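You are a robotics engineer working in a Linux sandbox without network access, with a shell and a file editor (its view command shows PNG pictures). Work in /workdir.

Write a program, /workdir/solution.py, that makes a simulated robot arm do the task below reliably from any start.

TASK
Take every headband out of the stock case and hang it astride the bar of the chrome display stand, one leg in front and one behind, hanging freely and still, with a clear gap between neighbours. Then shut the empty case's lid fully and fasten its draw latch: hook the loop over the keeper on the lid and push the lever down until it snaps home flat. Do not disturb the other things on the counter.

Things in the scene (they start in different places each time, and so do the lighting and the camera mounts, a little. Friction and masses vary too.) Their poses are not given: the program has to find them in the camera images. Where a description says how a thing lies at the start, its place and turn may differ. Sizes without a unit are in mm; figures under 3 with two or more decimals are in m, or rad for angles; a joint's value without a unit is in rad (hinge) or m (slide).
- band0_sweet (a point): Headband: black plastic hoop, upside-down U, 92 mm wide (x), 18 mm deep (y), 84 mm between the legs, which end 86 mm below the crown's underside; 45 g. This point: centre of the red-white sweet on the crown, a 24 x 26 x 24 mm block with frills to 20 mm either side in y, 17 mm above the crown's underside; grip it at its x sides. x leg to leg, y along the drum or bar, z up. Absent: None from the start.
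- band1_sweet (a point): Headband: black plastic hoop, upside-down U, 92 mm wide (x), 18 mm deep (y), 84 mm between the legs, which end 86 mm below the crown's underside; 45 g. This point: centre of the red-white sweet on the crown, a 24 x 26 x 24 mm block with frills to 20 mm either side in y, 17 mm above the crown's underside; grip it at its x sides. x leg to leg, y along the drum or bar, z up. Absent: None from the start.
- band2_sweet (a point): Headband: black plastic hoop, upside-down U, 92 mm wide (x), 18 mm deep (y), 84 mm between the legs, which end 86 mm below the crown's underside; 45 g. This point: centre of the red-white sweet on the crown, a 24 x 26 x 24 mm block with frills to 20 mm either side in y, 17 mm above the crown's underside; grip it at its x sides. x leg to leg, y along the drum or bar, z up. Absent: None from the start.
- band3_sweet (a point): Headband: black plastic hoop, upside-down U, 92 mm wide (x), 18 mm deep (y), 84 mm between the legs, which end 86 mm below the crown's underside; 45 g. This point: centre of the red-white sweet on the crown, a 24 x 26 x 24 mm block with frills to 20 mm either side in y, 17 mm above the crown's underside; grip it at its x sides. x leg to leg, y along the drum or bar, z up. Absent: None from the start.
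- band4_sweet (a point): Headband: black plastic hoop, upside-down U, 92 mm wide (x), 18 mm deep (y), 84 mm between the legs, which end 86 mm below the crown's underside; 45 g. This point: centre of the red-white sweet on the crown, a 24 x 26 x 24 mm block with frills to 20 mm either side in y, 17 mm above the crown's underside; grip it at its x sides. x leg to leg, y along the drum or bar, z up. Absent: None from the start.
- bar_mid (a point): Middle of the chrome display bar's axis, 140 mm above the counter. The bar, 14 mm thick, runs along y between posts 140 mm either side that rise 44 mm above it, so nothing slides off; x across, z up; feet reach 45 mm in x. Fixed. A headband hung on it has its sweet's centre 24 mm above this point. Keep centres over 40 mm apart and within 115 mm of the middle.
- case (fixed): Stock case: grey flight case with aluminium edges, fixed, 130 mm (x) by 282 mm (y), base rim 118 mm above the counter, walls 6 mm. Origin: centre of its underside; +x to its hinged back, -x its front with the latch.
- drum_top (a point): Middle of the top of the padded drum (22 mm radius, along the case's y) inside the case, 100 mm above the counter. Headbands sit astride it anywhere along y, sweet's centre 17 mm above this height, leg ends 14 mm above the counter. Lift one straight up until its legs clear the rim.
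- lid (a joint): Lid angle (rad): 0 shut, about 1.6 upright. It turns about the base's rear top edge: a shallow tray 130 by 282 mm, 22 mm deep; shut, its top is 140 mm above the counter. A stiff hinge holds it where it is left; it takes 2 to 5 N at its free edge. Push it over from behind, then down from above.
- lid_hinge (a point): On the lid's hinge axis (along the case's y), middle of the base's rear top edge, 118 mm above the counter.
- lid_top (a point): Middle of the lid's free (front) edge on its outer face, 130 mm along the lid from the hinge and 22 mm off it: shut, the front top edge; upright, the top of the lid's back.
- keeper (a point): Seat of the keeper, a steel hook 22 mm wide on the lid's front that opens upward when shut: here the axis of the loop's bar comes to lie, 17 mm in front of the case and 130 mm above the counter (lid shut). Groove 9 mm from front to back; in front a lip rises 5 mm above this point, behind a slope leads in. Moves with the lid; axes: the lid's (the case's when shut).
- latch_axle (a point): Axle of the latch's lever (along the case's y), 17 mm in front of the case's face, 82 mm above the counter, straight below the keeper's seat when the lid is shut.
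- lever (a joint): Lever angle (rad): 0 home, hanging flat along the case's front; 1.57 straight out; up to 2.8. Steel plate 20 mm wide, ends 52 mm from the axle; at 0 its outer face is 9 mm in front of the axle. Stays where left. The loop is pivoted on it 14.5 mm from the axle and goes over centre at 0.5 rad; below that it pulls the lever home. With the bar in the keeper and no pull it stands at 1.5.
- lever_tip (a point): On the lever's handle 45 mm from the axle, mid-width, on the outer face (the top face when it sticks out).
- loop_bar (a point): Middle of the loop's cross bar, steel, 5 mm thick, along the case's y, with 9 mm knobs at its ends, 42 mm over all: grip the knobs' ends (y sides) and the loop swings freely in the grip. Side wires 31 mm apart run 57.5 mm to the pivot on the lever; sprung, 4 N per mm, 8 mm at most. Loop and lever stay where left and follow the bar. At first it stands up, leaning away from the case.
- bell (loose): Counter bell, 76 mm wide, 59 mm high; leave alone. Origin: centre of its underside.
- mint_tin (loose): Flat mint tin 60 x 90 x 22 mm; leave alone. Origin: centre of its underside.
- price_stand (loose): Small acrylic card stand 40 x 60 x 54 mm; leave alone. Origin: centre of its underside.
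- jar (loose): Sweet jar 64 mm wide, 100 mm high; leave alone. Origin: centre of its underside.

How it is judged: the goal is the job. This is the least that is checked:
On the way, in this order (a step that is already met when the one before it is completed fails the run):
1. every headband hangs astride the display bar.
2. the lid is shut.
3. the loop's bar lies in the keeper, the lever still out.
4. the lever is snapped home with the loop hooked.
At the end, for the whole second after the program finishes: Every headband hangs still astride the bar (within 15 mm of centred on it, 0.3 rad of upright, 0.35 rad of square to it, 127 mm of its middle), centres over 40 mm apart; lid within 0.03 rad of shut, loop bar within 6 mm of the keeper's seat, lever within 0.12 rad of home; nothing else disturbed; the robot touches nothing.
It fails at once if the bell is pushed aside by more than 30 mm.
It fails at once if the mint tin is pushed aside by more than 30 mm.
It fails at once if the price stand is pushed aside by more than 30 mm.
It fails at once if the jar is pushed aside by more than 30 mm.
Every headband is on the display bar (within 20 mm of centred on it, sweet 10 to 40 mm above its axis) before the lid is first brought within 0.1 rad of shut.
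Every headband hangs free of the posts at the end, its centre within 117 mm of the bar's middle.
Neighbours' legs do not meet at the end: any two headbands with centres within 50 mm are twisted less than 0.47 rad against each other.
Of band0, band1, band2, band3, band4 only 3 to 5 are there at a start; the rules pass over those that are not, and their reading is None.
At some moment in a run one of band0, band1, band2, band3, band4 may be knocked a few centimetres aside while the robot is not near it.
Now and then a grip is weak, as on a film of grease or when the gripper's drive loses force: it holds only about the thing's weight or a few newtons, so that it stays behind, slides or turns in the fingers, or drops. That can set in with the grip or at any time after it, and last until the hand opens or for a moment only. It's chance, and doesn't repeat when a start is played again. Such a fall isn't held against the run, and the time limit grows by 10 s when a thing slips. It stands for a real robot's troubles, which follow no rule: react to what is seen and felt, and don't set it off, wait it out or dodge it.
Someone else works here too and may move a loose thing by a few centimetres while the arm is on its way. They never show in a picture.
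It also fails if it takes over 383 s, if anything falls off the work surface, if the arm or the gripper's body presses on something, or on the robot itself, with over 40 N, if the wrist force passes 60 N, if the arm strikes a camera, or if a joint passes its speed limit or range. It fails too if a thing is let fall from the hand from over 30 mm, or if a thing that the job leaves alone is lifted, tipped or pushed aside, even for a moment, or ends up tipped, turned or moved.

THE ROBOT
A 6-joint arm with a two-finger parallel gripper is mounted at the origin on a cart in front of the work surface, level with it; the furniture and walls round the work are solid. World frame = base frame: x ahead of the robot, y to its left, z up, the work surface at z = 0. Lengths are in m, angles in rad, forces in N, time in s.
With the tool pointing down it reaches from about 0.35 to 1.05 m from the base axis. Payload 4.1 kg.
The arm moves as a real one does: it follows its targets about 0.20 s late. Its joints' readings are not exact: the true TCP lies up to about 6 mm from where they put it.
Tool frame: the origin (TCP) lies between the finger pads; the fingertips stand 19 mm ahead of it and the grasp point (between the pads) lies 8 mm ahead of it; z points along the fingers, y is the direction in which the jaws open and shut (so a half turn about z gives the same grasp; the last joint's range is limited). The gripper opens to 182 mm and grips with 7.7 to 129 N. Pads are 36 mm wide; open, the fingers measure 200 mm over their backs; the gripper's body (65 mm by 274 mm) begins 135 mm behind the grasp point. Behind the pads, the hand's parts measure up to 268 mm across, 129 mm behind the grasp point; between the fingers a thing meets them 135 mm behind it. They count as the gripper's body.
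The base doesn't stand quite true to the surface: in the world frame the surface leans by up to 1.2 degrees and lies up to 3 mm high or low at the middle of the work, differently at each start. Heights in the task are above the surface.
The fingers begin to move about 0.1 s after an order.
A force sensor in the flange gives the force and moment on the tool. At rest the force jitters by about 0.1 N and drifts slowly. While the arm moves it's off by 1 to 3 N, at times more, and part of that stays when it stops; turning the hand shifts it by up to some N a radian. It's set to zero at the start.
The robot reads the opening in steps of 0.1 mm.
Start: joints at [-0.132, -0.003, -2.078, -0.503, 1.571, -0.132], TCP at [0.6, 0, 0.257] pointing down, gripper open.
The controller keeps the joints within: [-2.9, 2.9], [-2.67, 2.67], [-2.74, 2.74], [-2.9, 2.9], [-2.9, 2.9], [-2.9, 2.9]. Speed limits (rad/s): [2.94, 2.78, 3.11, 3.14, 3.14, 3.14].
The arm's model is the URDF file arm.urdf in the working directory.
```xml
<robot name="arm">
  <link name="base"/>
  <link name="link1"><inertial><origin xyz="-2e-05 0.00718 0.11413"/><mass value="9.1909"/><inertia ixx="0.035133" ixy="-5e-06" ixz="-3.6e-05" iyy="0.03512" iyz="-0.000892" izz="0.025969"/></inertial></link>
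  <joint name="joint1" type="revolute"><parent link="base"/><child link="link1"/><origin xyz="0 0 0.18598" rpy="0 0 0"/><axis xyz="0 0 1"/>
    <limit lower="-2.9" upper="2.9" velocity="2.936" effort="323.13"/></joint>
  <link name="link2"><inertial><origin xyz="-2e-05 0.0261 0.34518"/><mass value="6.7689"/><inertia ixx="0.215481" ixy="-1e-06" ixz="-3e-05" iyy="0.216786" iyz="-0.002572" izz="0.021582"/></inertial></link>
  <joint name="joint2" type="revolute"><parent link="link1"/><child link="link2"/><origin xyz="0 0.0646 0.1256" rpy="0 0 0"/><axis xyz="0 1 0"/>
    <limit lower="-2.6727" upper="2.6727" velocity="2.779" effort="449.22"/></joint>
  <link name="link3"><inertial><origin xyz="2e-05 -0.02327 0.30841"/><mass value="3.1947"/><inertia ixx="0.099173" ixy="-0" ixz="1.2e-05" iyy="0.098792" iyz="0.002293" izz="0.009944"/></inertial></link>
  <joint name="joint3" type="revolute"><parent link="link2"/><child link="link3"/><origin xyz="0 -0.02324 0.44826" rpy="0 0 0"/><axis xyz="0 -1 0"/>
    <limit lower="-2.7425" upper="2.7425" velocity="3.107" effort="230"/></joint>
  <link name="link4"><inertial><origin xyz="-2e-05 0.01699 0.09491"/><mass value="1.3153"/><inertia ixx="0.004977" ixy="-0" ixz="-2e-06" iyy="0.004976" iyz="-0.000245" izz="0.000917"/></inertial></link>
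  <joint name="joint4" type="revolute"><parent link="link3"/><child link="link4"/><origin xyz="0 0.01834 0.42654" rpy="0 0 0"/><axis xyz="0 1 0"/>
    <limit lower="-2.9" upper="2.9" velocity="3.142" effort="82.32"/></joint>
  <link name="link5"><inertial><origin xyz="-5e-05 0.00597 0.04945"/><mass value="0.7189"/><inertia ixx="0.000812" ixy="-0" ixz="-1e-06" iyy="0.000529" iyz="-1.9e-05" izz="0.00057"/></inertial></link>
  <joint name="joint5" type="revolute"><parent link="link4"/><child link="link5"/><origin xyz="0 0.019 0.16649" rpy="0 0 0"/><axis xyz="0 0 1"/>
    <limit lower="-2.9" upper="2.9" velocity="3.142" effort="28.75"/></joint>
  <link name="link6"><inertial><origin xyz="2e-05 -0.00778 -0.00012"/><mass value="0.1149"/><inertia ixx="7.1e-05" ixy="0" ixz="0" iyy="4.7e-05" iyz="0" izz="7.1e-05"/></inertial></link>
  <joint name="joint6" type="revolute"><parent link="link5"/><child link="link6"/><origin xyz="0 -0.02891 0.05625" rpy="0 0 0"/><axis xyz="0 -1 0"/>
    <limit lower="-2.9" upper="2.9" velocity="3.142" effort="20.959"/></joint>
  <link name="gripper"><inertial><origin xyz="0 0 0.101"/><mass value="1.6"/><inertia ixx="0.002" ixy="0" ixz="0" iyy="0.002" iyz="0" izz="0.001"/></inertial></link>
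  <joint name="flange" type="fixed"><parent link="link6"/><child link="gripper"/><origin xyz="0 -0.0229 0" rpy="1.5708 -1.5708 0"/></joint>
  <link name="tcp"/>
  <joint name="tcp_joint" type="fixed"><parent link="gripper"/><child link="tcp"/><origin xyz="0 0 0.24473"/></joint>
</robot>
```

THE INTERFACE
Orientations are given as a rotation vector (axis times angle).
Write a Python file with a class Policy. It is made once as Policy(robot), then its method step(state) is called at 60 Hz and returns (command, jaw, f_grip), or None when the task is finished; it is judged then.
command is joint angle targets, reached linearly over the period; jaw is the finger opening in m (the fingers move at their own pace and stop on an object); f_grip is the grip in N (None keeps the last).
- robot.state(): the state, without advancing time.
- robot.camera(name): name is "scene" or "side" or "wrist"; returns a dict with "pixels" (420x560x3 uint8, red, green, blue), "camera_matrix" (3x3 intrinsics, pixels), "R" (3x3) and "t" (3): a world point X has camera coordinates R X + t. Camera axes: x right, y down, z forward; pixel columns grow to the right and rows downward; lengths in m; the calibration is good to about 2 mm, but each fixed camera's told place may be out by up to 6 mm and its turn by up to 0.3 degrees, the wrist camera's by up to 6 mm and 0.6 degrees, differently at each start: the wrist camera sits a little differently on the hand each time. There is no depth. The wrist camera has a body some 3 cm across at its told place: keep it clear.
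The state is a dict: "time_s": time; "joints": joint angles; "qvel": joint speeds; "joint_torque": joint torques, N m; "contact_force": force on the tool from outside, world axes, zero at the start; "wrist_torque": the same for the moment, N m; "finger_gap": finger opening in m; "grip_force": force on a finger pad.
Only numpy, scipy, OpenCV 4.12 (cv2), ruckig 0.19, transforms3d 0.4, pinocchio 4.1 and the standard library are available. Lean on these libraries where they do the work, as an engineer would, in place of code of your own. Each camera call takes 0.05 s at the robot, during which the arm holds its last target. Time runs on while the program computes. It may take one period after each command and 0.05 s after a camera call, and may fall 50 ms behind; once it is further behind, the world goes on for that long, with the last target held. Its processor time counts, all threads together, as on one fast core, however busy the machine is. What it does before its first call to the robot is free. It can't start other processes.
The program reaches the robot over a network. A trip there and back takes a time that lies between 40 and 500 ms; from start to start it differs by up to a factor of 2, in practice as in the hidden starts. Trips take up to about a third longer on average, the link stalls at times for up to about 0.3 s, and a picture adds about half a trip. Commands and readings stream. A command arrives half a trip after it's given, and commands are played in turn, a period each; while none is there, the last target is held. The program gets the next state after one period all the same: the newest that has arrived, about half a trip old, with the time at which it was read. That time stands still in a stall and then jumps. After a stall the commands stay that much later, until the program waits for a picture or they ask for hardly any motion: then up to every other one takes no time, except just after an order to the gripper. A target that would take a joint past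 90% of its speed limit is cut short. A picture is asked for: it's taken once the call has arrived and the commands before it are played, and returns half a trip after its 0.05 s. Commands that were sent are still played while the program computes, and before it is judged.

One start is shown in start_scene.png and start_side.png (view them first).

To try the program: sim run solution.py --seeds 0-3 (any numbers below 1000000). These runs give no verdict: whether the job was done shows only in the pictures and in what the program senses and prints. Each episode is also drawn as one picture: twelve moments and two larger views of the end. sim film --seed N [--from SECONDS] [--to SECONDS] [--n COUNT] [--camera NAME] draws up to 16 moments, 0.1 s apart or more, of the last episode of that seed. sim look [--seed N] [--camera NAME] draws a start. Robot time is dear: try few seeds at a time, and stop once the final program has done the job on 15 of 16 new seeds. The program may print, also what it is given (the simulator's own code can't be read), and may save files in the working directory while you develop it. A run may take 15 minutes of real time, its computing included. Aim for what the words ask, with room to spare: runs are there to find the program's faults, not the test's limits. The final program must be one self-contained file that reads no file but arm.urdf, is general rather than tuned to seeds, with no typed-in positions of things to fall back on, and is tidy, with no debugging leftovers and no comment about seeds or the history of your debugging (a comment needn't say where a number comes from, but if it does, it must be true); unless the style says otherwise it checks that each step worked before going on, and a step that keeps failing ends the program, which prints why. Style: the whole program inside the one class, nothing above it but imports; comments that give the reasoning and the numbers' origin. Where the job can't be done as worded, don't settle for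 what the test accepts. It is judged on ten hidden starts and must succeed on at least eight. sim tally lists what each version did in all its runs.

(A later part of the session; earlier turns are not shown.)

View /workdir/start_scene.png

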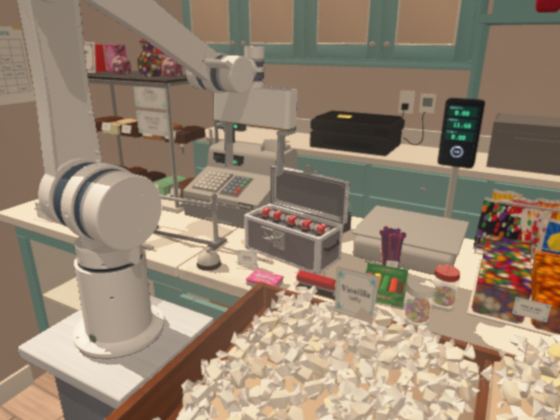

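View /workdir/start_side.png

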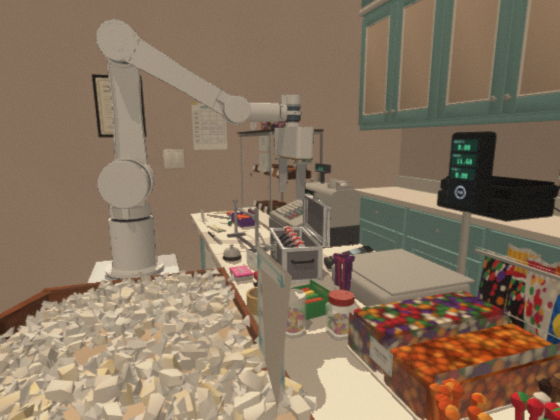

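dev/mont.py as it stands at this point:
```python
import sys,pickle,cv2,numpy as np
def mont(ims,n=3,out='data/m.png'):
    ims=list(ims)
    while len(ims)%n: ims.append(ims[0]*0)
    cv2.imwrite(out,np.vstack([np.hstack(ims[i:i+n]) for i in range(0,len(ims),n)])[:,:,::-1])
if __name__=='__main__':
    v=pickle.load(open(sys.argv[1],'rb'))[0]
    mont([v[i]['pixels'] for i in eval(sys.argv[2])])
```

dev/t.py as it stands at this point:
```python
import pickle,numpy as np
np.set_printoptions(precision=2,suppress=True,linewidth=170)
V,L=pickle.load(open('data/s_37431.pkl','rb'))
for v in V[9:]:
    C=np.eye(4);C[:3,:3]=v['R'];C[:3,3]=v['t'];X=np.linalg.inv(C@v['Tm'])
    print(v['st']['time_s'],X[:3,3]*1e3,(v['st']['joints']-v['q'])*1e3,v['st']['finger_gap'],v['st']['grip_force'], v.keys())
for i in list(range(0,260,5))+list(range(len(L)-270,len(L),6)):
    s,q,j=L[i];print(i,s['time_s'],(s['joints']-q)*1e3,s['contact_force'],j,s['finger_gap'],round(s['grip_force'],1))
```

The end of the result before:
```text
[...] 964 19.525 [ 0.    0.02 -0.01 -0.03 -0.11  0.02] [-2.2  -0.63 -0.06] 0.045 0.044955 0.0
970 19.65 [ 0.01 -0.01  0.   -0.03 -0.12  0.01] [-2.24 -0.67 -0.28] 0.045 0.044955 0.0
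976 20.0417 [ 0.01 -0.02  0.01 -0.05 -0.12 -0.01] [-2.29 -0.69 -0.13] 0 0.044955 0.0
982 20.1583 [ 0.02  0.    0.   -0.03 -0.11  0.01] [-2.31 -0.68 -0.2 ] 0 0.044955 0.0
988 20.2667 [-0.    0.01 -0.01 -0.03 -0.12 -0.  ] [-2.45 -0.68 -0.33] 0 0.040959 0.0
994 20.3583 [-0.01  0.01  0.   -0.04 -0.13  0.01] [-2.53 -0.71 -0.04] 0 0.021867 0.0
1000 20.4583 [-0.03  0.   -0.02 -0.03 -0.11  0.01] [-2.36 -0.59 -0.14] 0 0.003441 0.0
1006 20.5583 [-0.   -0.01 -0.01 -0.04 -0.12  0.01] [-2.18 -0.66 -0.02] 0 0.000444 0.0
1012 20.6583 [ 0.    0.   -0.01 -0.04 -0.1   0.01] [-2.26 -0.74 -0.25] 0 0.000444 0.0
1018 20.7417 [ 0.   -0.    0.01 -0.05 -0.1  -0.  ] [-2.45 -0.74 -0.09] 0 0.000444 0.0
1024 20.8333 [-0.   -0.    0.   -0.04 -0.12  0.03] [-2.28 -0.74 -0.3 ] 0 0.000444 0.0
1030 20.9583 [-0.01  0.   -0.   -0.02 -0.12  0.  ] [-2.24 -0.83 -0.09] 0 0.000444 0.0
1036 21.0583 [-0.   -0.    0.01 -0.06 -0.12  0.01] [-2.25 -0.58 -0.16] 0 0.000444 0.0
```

```bash
cd /workdir; cat > dev/t.py <<'E'
import pickle,cv2,sys;sys.path.insert(0,'dev');from mont import *
ims=[]
for f,ids in (('data/s_36187.pkl',(4,8,12)),('data/s_37431.pkl',(2,7,13))):
  V=pickle.load(open(f,'rb'))[0]
  for i in ids:
    v=V[i];im=cv2.resize((255*(v['pixels'][225:350]/255)**.6).astype('u1'),None,fx=3,fy=3,interpolation=cv2.INTER_CUBIC)
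    g=v['st']['finger_gap']/2
    for P in [(x,y,z) for x in (-.018,.018) for y in (-g,g) for z in (.019,-.003,-.04)]+[(.018,y,.019) for y in (-g-.009,g+.009)]+[(.0325,y,z) for y in (-.03,.03) for z in (-.127,)]:
        X=v['Tm']@np.r_[P,1];u=v['camera_matrix']@(v['R']@X[:3]+v['t']);u=u[:2]/u[2]
        cv2.circle(im,(int(u[0]*3+1),int((u[1]-225)*3+1)),2,(255,0,0),-1)
    ims.append(im)
mont(ims,1)
E
python3 dev/t.py
```

View /workdir/data/m.png

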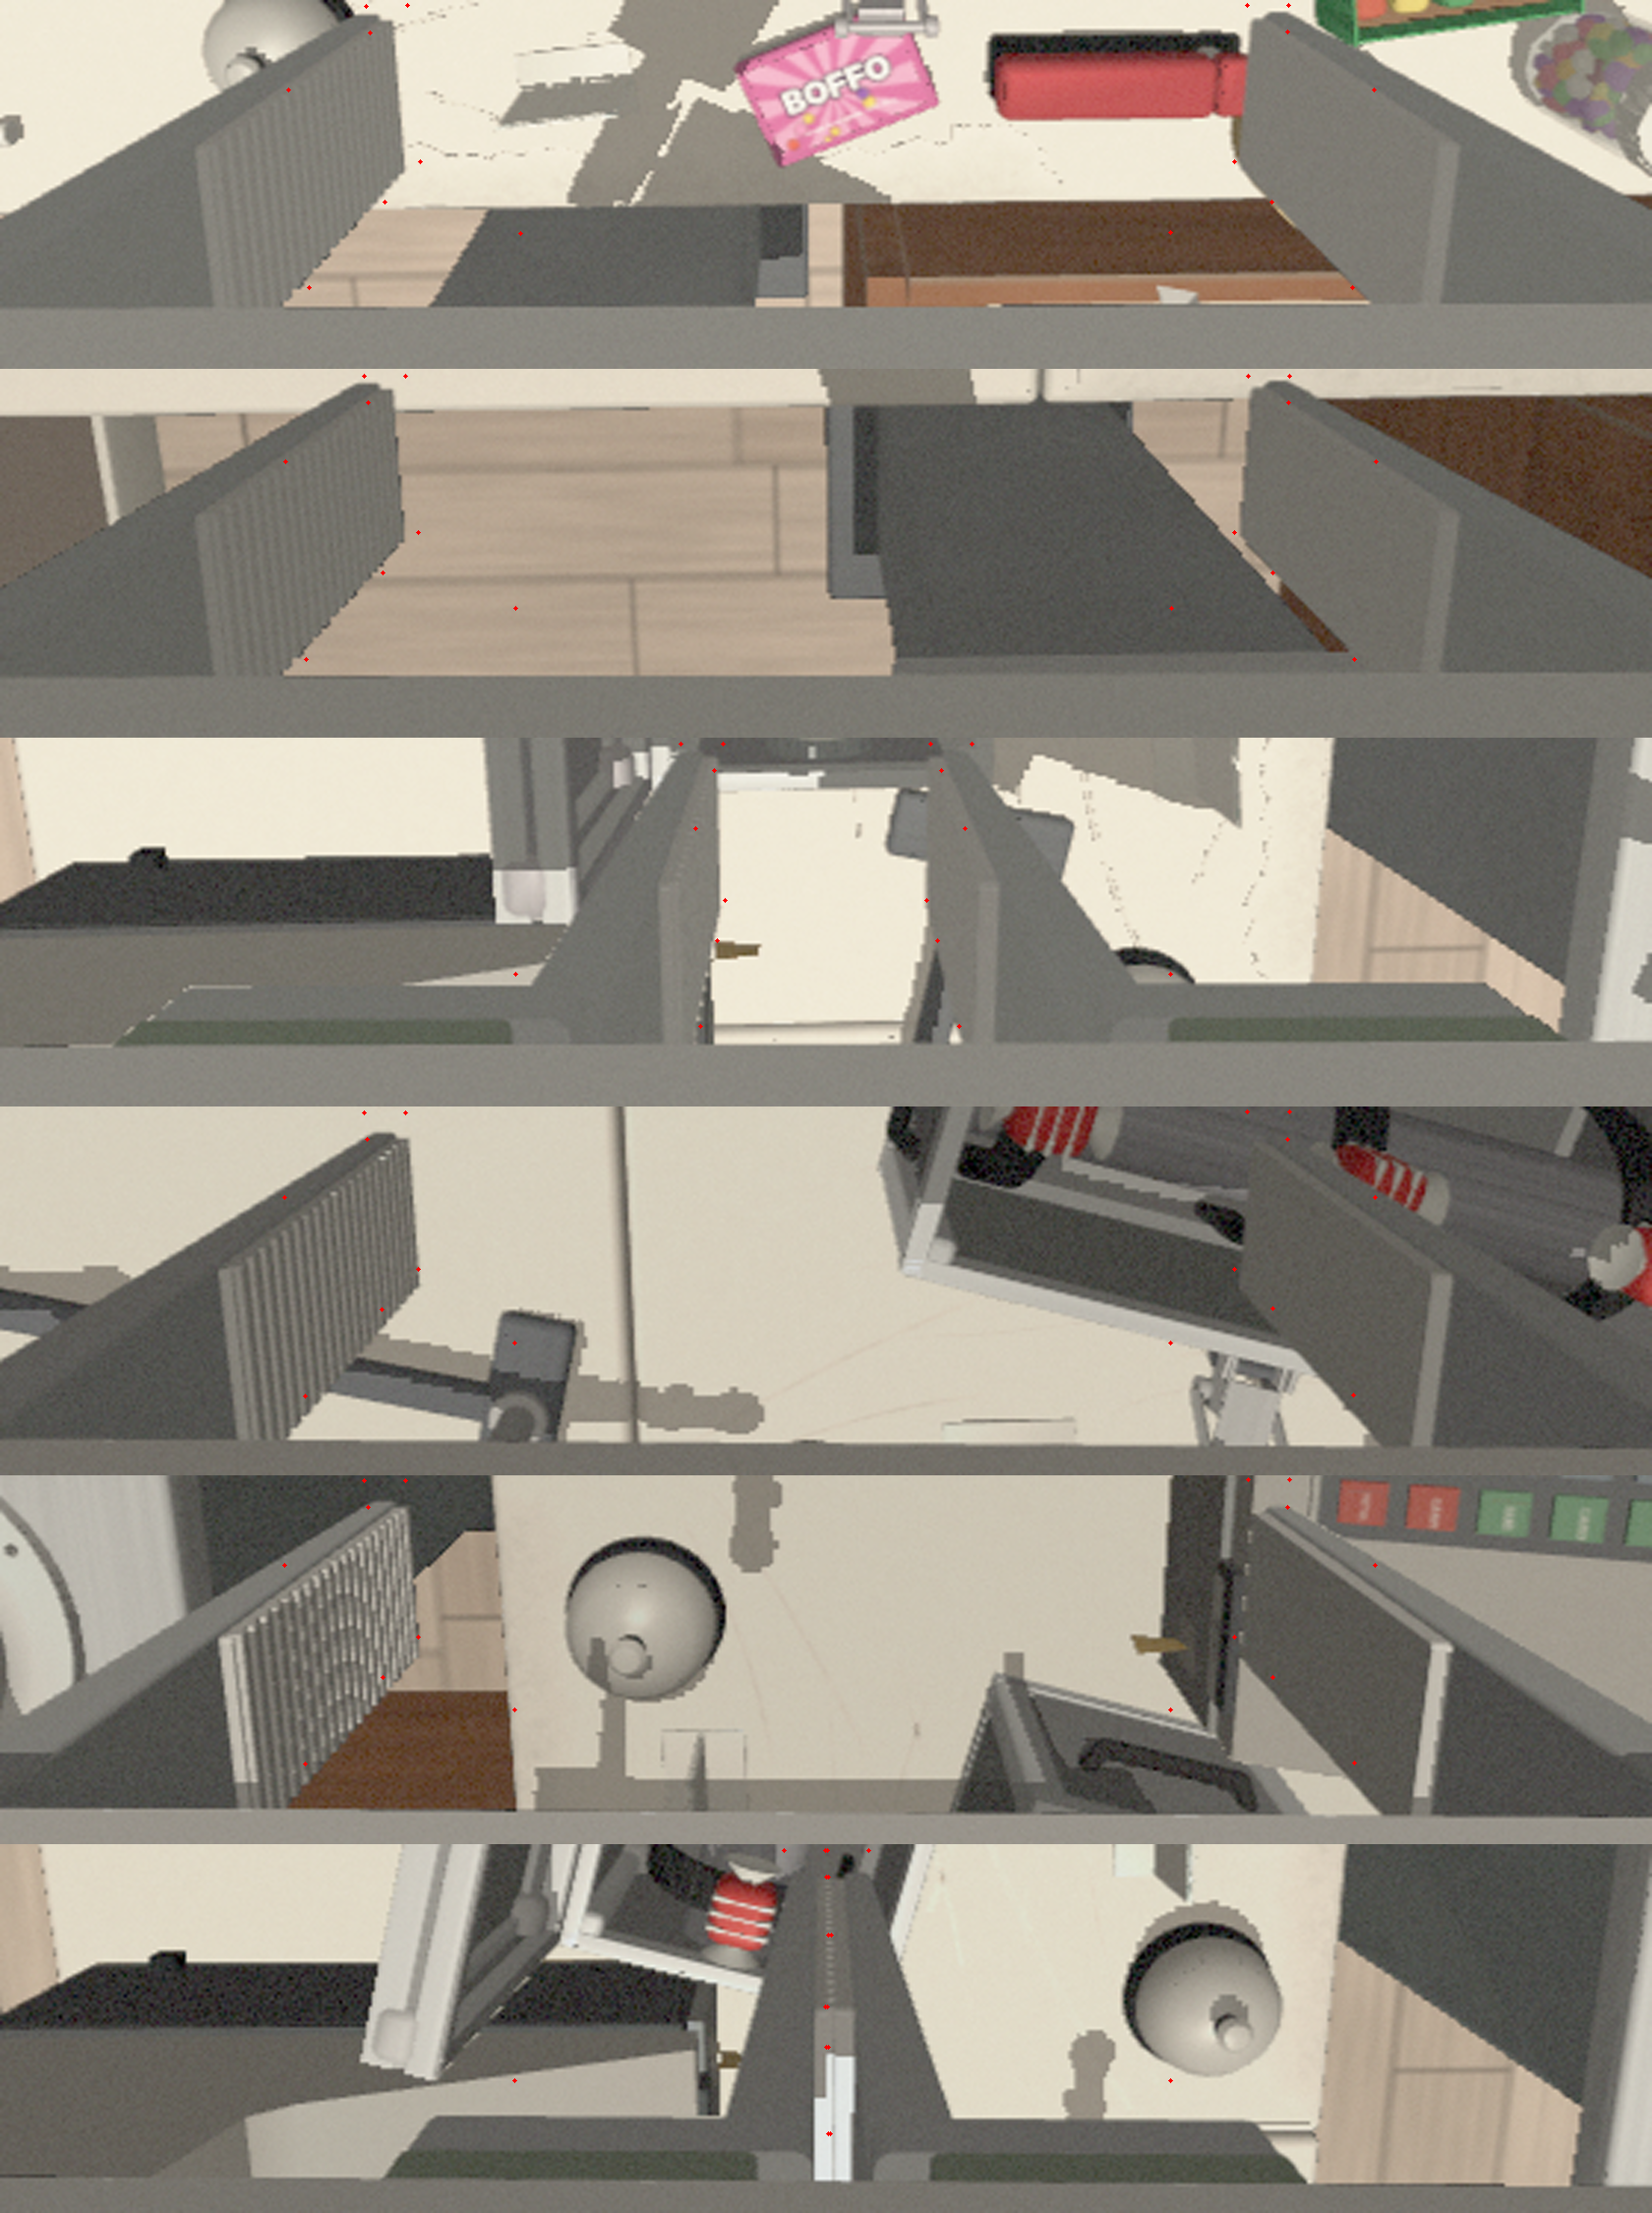

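```bash
cd /workdir; cat > dev/vis.py <<'E'
import cv2
import numpy as np
import pinocchio as pin
from scipy.optimize import least_squares


class Vis:
    MOUNT, JOINTS, LEAN, CASE, STAND = slice(0, 6), slice(6, 12), slice(12, 14), slice(14, 18), slice(18, 22)
    SPREAD = np.array([.004] * 3 + [.007] * 3 + [.003] * 6 + [.015] * 2 + [10, 10, .01, 10] * 2)
    def __init__(self):
        self.model = pin.buildModelFromUrdf("arm.urdf")
        self.data = self.model.createData()
        self.tcp = self.model.getFrameId("tcp")
        self.est = np.zeros(22)

    @staticmethod
    def pose(x=0., y=0., z=0., yaw=0., pitch=0., roll=0.):
        T = np.eye(4)
        T[:3, :3] = pin.rpy.rpyToMatrix(float(roll), float(pitch), float(yaw))
        T[:3, 3] = x, y, z
        return T

    @staticmethod
    def apply(T, points):
        return np.asarray(points) @ T[:3, :3].T + T[:3, 3]

    def fk(self, q):
        pin.framesForwardKinematics(self.model, self.data, q)
        return self.data.oMf[self.tcp].homogeneous.copy()

    def ik(self, T, q):
        for _ in range(40):
            A = self.fk(q)
            e = np.r_[T[:3, 3] - A[:3, 3], pin.log3(T[:3, :3] @ A[:3, :3].T)]
            if np.abs(e).max() < 1e-5:
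                break
            J = pin.computeFrameJacobian(self.model, self.data, q, self.tcp, pin.LOCAL_WORLD_ALIGNED)
            q = q + np.linalg.solve(J.T @ J + 1e-6 * np.eye(6), J.T @ e)
        return q

    def frame(self, part, est=None):
        est = self.est if est is None else est
        x, y, z, yaw = est[part]
        return self.pose(x, y, z, 0, *est[self.LEAN]) @ self.pose(yaw=yaw)

    def mount(self, est):
        return self.told_mount @ self.pose(*est[self.MOUNT])

    def to_camera(self, view, part, est=None):
        est = self.est if est is None else est
        if part is self.MOUNT:
            return np.linalg.inv(self.mount(est))
        T = np.linalg.inv(self.fk(view["q"] + est[self.JOINTS]) @ self.mount(est))
        return T @ (self.frame(part, est) if isinstance(part, slice) else part)

    def project(self, T, points):
        p = self.apply(T, points) @ self.K.T
        return p[..., :2] / np.maximum(p[..., 2:], 1e-3)

    def make_view(self, shot, q, gap):
        C = np.eye(4)
        C[:3, :3], C[:3, 3] = shot["R"], shot["t"]
        rgb = np.asarray(shot["pixels"])
        view = dict(rgb=rgb, grey=cv2.cvtColor(rgb, cv2.COLOR_RGB2GRAY).astype(np.float32), gap=gap,
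                    q=self.ik(np.linalg.inv(self.told_mount @ C), q))
        free = np.zeros(rgb.shape[:2], np.uint8)
        free[2:325 if gap > .17 else 300, 2:-2] = 1
        for s in (-1, 1):
            finger = [(x, s * (gap / 2 + y), z) for x in (-.023, .023)
                      for y, z in ((-.004, .022), (.012, .022), (-.004, -.11), (.028, -.11))]
            cv2.fillConvexPoly(free, cv2.convexHull(self.project(self.to_camera(view, self.MOUNT), finger).astype(np.int32)), 0)
        view["free"] = free
        return view

    def plan_view(self, view, image, plane, size, pitch):
        """image resampled on the plane z = 0 of the frame `plane`; rows along x, columns along y"""
        T = self.to_camera(view, plane)
        H = self.K @ T[:3, [1, 0, 3]] @ [[pitch, 0, -pitch * (size[1] - 1) / 2], [0, pitch, -pitch * (size[0] - 1) / 2], [0, 0, 1]]
        return cv2.warpPerspective(image, H, size[::-1], flags=cv2.INTER_LINEAR | cv2.WARP_INVERSE_MAP)

    @staticmethod
    def outline(x, y, z, hx, hy, sign):
        c = [(x + a * hx, y + b * hy, z) for a, b in ((-1, -1), (1, -1), (1, 1), (-1, 1))]
        return [(c[i], c[(i + 1) % 4], 0., sign) for i in range(4)]

    def case_edges(self):
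        return self.outline(0, 0, .118, .066, .142, 0) + self.outline(0, 0, .118, .059, .135, -1)

    def stand_edges(self):
        return (self.outline(0, -.14, .008, .045, .018, -1) + self.outline(0, .14, .008, .045, .018, -1)
                + [((0, -.12, .14), (0, .12, .14), r, 0) for r in (-.007, .007)])

    def hand_edges(self, gap):
        return [e for y in (-gap / 2, gap / 2) for e in (((-.015, y, .019), (.013, y, .019), 0., 0), ((-.018, y, .015), (-.018, y, -.025), 0., 0))]

    @staticmethod
    def sample(edges, step):
        rows = []
        for k, (a, b, radius, sign) in enumerate(edges):
            a, d = np.array(a), np.subtract(b, a)
            n = max(1, round(np.linalg.norm(d) / step))
            rows += [np.r_[a + d * (i + .5) / n, d / np.linalg.norm(d), radius, sign, k] for i in range(n)]
        return np.array(rows)

    def edge_pixels(self, T, samples):
        eye = -T[:3, :3].T @ T[:3, 3]
        side = np.cross(eye - samples[:, :3], samples[:, 3:6])
        points = samples[:, :3] + side * (samples[:, 6] / np.linalg.norm(side, axis=1))[:, None]
        u = self.project(T, points)
        t = self.project(T, points + 1e-3 * samples[:, 3:6]) - u
        t /= np.linalg.norm(t, axis=1)[:, None] + 1e-12
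        return points, u, t, np.c_[t[:, 1], -t[:, 0]]

    @staticmethod
    def lookup(image, u):
        m = u.reshape(len(u), -1, 2).astype(np.float32)
        return cv2.remap(image, m, None, cv2.INTER_LINEAR).reshape(u.shape[:-1])

    def match_edges(self, view, part, samples, reach):
        points, u, t, n = self.edge_pixels(self.to_camera(view, part), samples)
        d = np.arange(-reach - 1.5, reach + 1.6, .5)
        grid = u[:, None, None] + d[None, :, None, None] * n[:, None, None] + np.arange(-2, 3)[None, None, :, None] * t[:, None, None]
        profile = self.lookup(view["grey"], grid).mean(2)
        step = profile[:, 4:] - profile[:, :-4]
        step = np.where(samples[:, 7:8] == 0, np.abs(step), step * samples[:, 7:8])
        contrast = (step / (profile[:, 4:] + profile[:, :-4] + 20))[:, 1:-1]
        peak = (step[:, 1:-1] >= step[:, :-2]) & (step[:, 1:-1] > step[:, 2:])
        score = peak * np.minimum(contrast, .25) * np.exp(-(d[3:-3] / reach) ** 2)
        k, i = score.argmax(1), np.arange(len(u))
        a, b, c = step[i, k], step[i, k + 1], step[i, k + 2]
        found = u + n * (d[3:-3][k] + .25 * (a - c) / np.minimum(a - 2 * b + c, -1e-6))[:, None]
        ok = score[i, k] > .04
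        if part is not self.MOUNT:
            ok &= self.lookup(view["free"], u) > 0
        self.dbg = samples[ok]
        return points[ok], found[ok], n[ok]

    def search(self, views, edges, centre, size, red=False):
        pitch, best = .003, (-1e9,)
        for yaw in np.arange(-.8, .81, .03):
            total = np.zeros(size, np.float32)
            for view in views:
                if "log" not in view: view["log"] = cv2.GaussianBlur(np.log(view["grey"] + 10), (0, 0), .8)
                for z in {e[0][2] for e in edges}:
                    plane = self.pose(*centre, z, yaw)
                    flat = self.plan_view(view, view["log"], plane, size, pitch)
                    free = cv2.erode(self.plan_view(view, view["free"], plane, size, pitch), None)
                    grad = [np.clip(cv2.Sobel(flat, -1, a, 1 - a, ksize=1), -.5, .5) * free for a in (0, 1)]
                    for a, b, radius, sign in edges:
                        if a[2] != z:
                            continue
                        d = np.subtract(b, a)[:2]
                        length = np.linalg.norm(d)
                        left = np.array([-d[1], d[0]]) / length
                        k = int(abs(left[1]) > .5)
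                        g = (grad[k] * float(left[k] * sign) if sign else np.abs(grad[k])) - .5 * np.abs(grad[1 - k])
                        n = int(length / pitch) | 1
                        g = cv2.dilate(cv2.blur(g, (1, n) if k else (n, 1)), None)
                        mid = (np.add(a, b)[:2] / 2 + radius * left) / pitch
                        total += np.sqrt(length) * np.roll(g, -np.round(mid).astype(int), (0, 1))
            i = np.unravel_index(total.argmax(), size)
            if total[i] > best[0]:
                p = self.apply(self.pose(*centre, 0, yaw), np.r_[(i - (np.array(size) - 1) / 2) * pitch, 0])
                best = (total[i], p[0], p[1], 0., yaw)
                t2=total.copy();t2[max(i[0]-5,0):i[0]+6,max(i[1]-5,0):i[1]+6]=0;sec=t2.max()
        print('search',np.array(best),sec)
        return best[1:]

    def fit(self, views, free, reaches):
        shapes = [(self.CASE, self.sample(self.case_edges(), .012)), (self.STAND, self.sample(self.stand_edges(), .012))]
        for reach in reaches:
            matches = [(v, part, *self.match_edges(v, part, s, reach), self.dbg) for v in views
                       for part, s in shapes + [(self.MOUNT, self.sample(self.hand_edges(v["gap"]), .005))]]
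            matches = [m for m in matches if len(m[2]) > 5]

            def residuals(x):
                est = self.est.copy()
                est[free] = x
                r = np.concatenate([((self.project(self.to_camera(v, part, est), p) - u) * n).sum(1) for v, part, p, u, n, _ in matches])
                scale = reach / 5
                return np.r_[np.sign(r) * scale * np.sqrt(np.log1p((r / scale) ** 2)), x / self.SPREAD[free]]
            self.est[free] = least_squares(residuals, self.est[free], x_scale=.003, max_nfev=8).x
        return matches
E
cat > dev/t.py <<'E'
import pickle,cv2,sys,time;sys.path.insert(0,'dev');from mont import *;from vis import *
np.set_printoptions(precision=3,suppress=True,linewidth=170);cv2.setNumThreads(1)
ims=[]
for f in ('data/s_36187.pkl','data/s_37431.pkl'):
    V=pickle.load(open(f,'rb'))[0][2:11];s=Vis();s.K=V[0]['camera_matrix']
    C=np.eye(4);C[:3,:3]=V[0]['R'];C[:3,3]=V[0]['t'];s.told_mount=np.linalg.inv(C@V[0]['Tm'])
    W=[s.make_view(v,v['q'],v['st']['finger_gap']) for v in V]
    t=time.process_time()
    s.est[s.CASE]=s.search([W[1],W[2]],s.case_edges(),(.58,0),(170,300))
    s.est[s.STAND]=s.search([W[1],W[6]],s.stand_edges(),(.58,0),(170,300));print(time.process_time()-t)
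    M=s.fit(W,np.arange(22),(10,8,6,4,3,2));print(time.process_time()-t);print(s.est*1e3)
    for part in (s.CASE,s.STAND,s.MOUNT):
      for v,pp,p,u,n,sm in M:
        if pp is not part: continue
        T=s.to_camera(v,pp);r=-((s.project(T,p)-u)*n).sum(1)*s.apply(T,p)[:,2]/.396
        print(part.start,len(r),np.array([np.median(r[sm[:,8]==k]) if (sm[:,8]==k).any() else np.nan for k in range(10)]).round(1))
    for v in W:
        im=cv2.resize(v['rgb'][:340],None,fx=2,fy=2,interpolation=cv2.INTER_CUBIC)
        for vv,pp,p,u,n,sm in M:
            if vv is v:
                for a in u: cv2.circle(im,tuple((a*2+1).astype(int)),1,(0,255,0),-1)
                for a in s.project(s.to_camera(v,pp),p): cv2.circle(im,tuple((a*2+1).astype(int)),1,(255,0,0),-1)
        for a in s.project(s.to_camera(v,s.frame(s.CASE)@s.pose(.065,0,.118,0,1.6)),[(-.13,y,z) for y in (-.141,0,.141) for z in (0,.022)]): cv2.circle(im,tuple((a*2+1).astype(int)),3,(0,0,255),-1)
        ims.append(im)
mont([ims[i] for i in (2,4,6,11,15,17)],2)
E
OPENBLAS_NUM_THREADS=1 python3 dev/t.py
```

View /workdir/data/m.png

```text
search [ 2.612  0.557 -0.215  0.     0.01 ] 2.086056
search [ 2.074  0.507  0.13   0.    -0.2  ] 1.085338
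0.8504177
1.7936330219999999
[   0.127    1.2      5.163    4.341    3.937    6.52     0.001    3.371   -2.899    2.226    0.995    9.723  -15.561    3.083  557.323 -214.62    -3.283    0.71
  505.815  122.836   -5.453 -209.074]
14 44 [ nan  0.6  0.2 -0.3  nan  0.8  0.2  0.1  nan  nan]
14 127 [ 0.2 -1.1 -0.4 -0.1  0.2  1.1 -0.3  1.1  nan  nan]
14 128 [-0.5 -0.5  0.2  0.  -0.2  1.4 -0.2  1.7  nan  nan]
14 128 [-0.1  0.8 -0.7  0.2 -0.3  0.8 -0.4  0.2  nan  nan]
14 123 [-0.4 -0.3  0.5 -0.5 -0.5  1.4 -0.2  0.6  nan  nan]
14 16 [ nan  nan -0.1 -0.1  nan  nan  0.  -0.3  nan  nan]
14 93 [ nan -0.3 -0.4  0.   nan  1.7 -0.3  0.2  nan  nan]
18 33 [ 0.4 -0.5  1.5 -0.3 -1.1 -0.1  0.8  nan  2.3  nan]
18 77 [ 1.1 -0.5  1.   0.7  0.3 -0.9  0.3  0.3  0.5  0.5]
18 39 [ 0.2 -0.6  1.   0.4  nan  nan  nan  nan  1.1  1.5]
18 22 [-0.1 -0.5  0.8  nan  nan  nan  nan  nan  0.  -0.1]
18 10 [ 0.4 -0.2  nan  nan  nan  nan  nan  nan  nan  nan]
18 77 [ 0.9  0.5 -0.3 -0.2  0.5  0.   1.1 -0.3 -0.2 -0.2]
18 79 [ 0.7 -0.   0.  -0.   0.5 -0.2  1.3 -0.1  0.1 -0.1]
18 44 [ nan  nan  nan  nan  0.1  0.2  1.7 -0.1  0.  -0.1]
18 22 [-0.3 -0.3  1.4  0.1  nan  nan  nan  nan  1.2 -0.9]
0 27 [-0.  -0.1  0.1 -0.1  nan  nan  nan  nan  nan  nan]
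0 28 [-0.1 -0.  -0.1  0.   nan  nan  nan  nan  nan  nan]
0 25 [-0.  -0.1 -0.  -0.1  nan  nan  nan  nan  nan  nan]
0 25 [-0.1 -0.1 -0.1 -0.   nan  nan  nan  nan  nan  nan]
0 22 [ nan -0.1 -0.1  0.1  nan  nan  nan  nan  nan  nan]
0 28 [-0.  -0.1 -0.1  0.1  nan  nan  nan  nan  nan  nan]
0 28 [-0.2 -0.   0.  -0.2  nan  nan  nan  nan  nan  nan]
0 28 [ 0.  -0.2  0.  -0.1  nan  nan  nan  nan  nan  nan]
0 28 [-0.1  0.2 -0.1 -0.   nan  nan  nan  nan  nan  nan]
search [ 2.893  0.565 -0.181  0.    -0.26 ] 2.061212
search [ 2.092  0.457  0.271  0.    -0.23 ] 1.1047294
0.872431078
1.700752257
[   0.021   -2.816    0.745   -2.947   -2.566    3.805   -0.002    1.737   -1.77     4.305    1.02     7.648   -7.123   11.975  562.256 -175.558   -0.978 -266.353
  457.796  272.141    2.345 -222.296]
14 75 [ nan  0.   0.2 -0.3  nan  1.1  0.3  0.3  nan  nan]
14 133 [-0.  -1.4 -0.9 -0.6  0.5  1.3 -0.3  0.4  nan  nan]
14 127 [ 0.1 -0.3 -0.3 -0.3 -0.   2.  -0.1  0.1  nan  nan]
14 132 [-0.   1.6 -0.  -0.  -0.1  1.6  0.1 -0.   nan  nan]
14 109 [ 0.1 -0.5  0.6  0.1 -0.1  1.9 -0.2  0.2  nan  nan]
14 19 [ nan  nan -0.8  0.5  nan  nan -0.5  0.4  nan  nan]
14 116 [-1.1 -0.1 -0.1 -0.4 -0.4  2.2  0.  -0.1  nan  nan]
18 9 [ 0.4 -1.6  1.4  nan  nan  nan  nan  nan  nan  nan]
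18 70 [ 0.9 -0.7  0.5  0.1  0.1 -0.6  0.1  nan  0.   0.6]
18 15 [ 0.2 -0.1  0.7  nan  nan  nan  nan  nan  nan  nan]
18 46 [ 0.3  0.1 -0.1 -0.   nan  nan  nan  nan  0.3 -0.3]
18 78 [-0.1 -0.1  0.1  0.1  0.9 -0.3  0.3  0.   0.5  0. ]
18 79 [ 0.2  0.3  0.5 -0.2  0.2  0.2  0.9  0.1  0.7 -0.3]
0 24 [-0.1 -0.1  0.1 -0.1  nan  nan  nan  nan  nan  nan]
0 28 [-0.1  0.  -0.  -0.1  nan  nan  nan  nan  nan  nan]
0 28 [-0.1 -0.1  0.4  0.1  nan  nan  nan  nan  nan  nan]
0 27 [-0.1 -0.1  0.  -0.1  nan  nan  nan  nan  nan  nan]
0 28 [ 0.5 -0.4 -0.1  0.1  nan  nan  nan  nan  nan  nan]
0 27 [ 0.1 -0.1  0.6  0.1  nan  nan  nan  nan  nan  nan]
0 28 [-0.2  0.  -0.   0.1  nan  nan  nan  nan  nan  nan]
0 28 [-0.1 -0.1  0.  -0.1  nan  nan  nan  nan  nan  nan]
0 28 [-0.1 -0.5  0.  -0.1  nan  nan  nan  nan  nan  nan]
```

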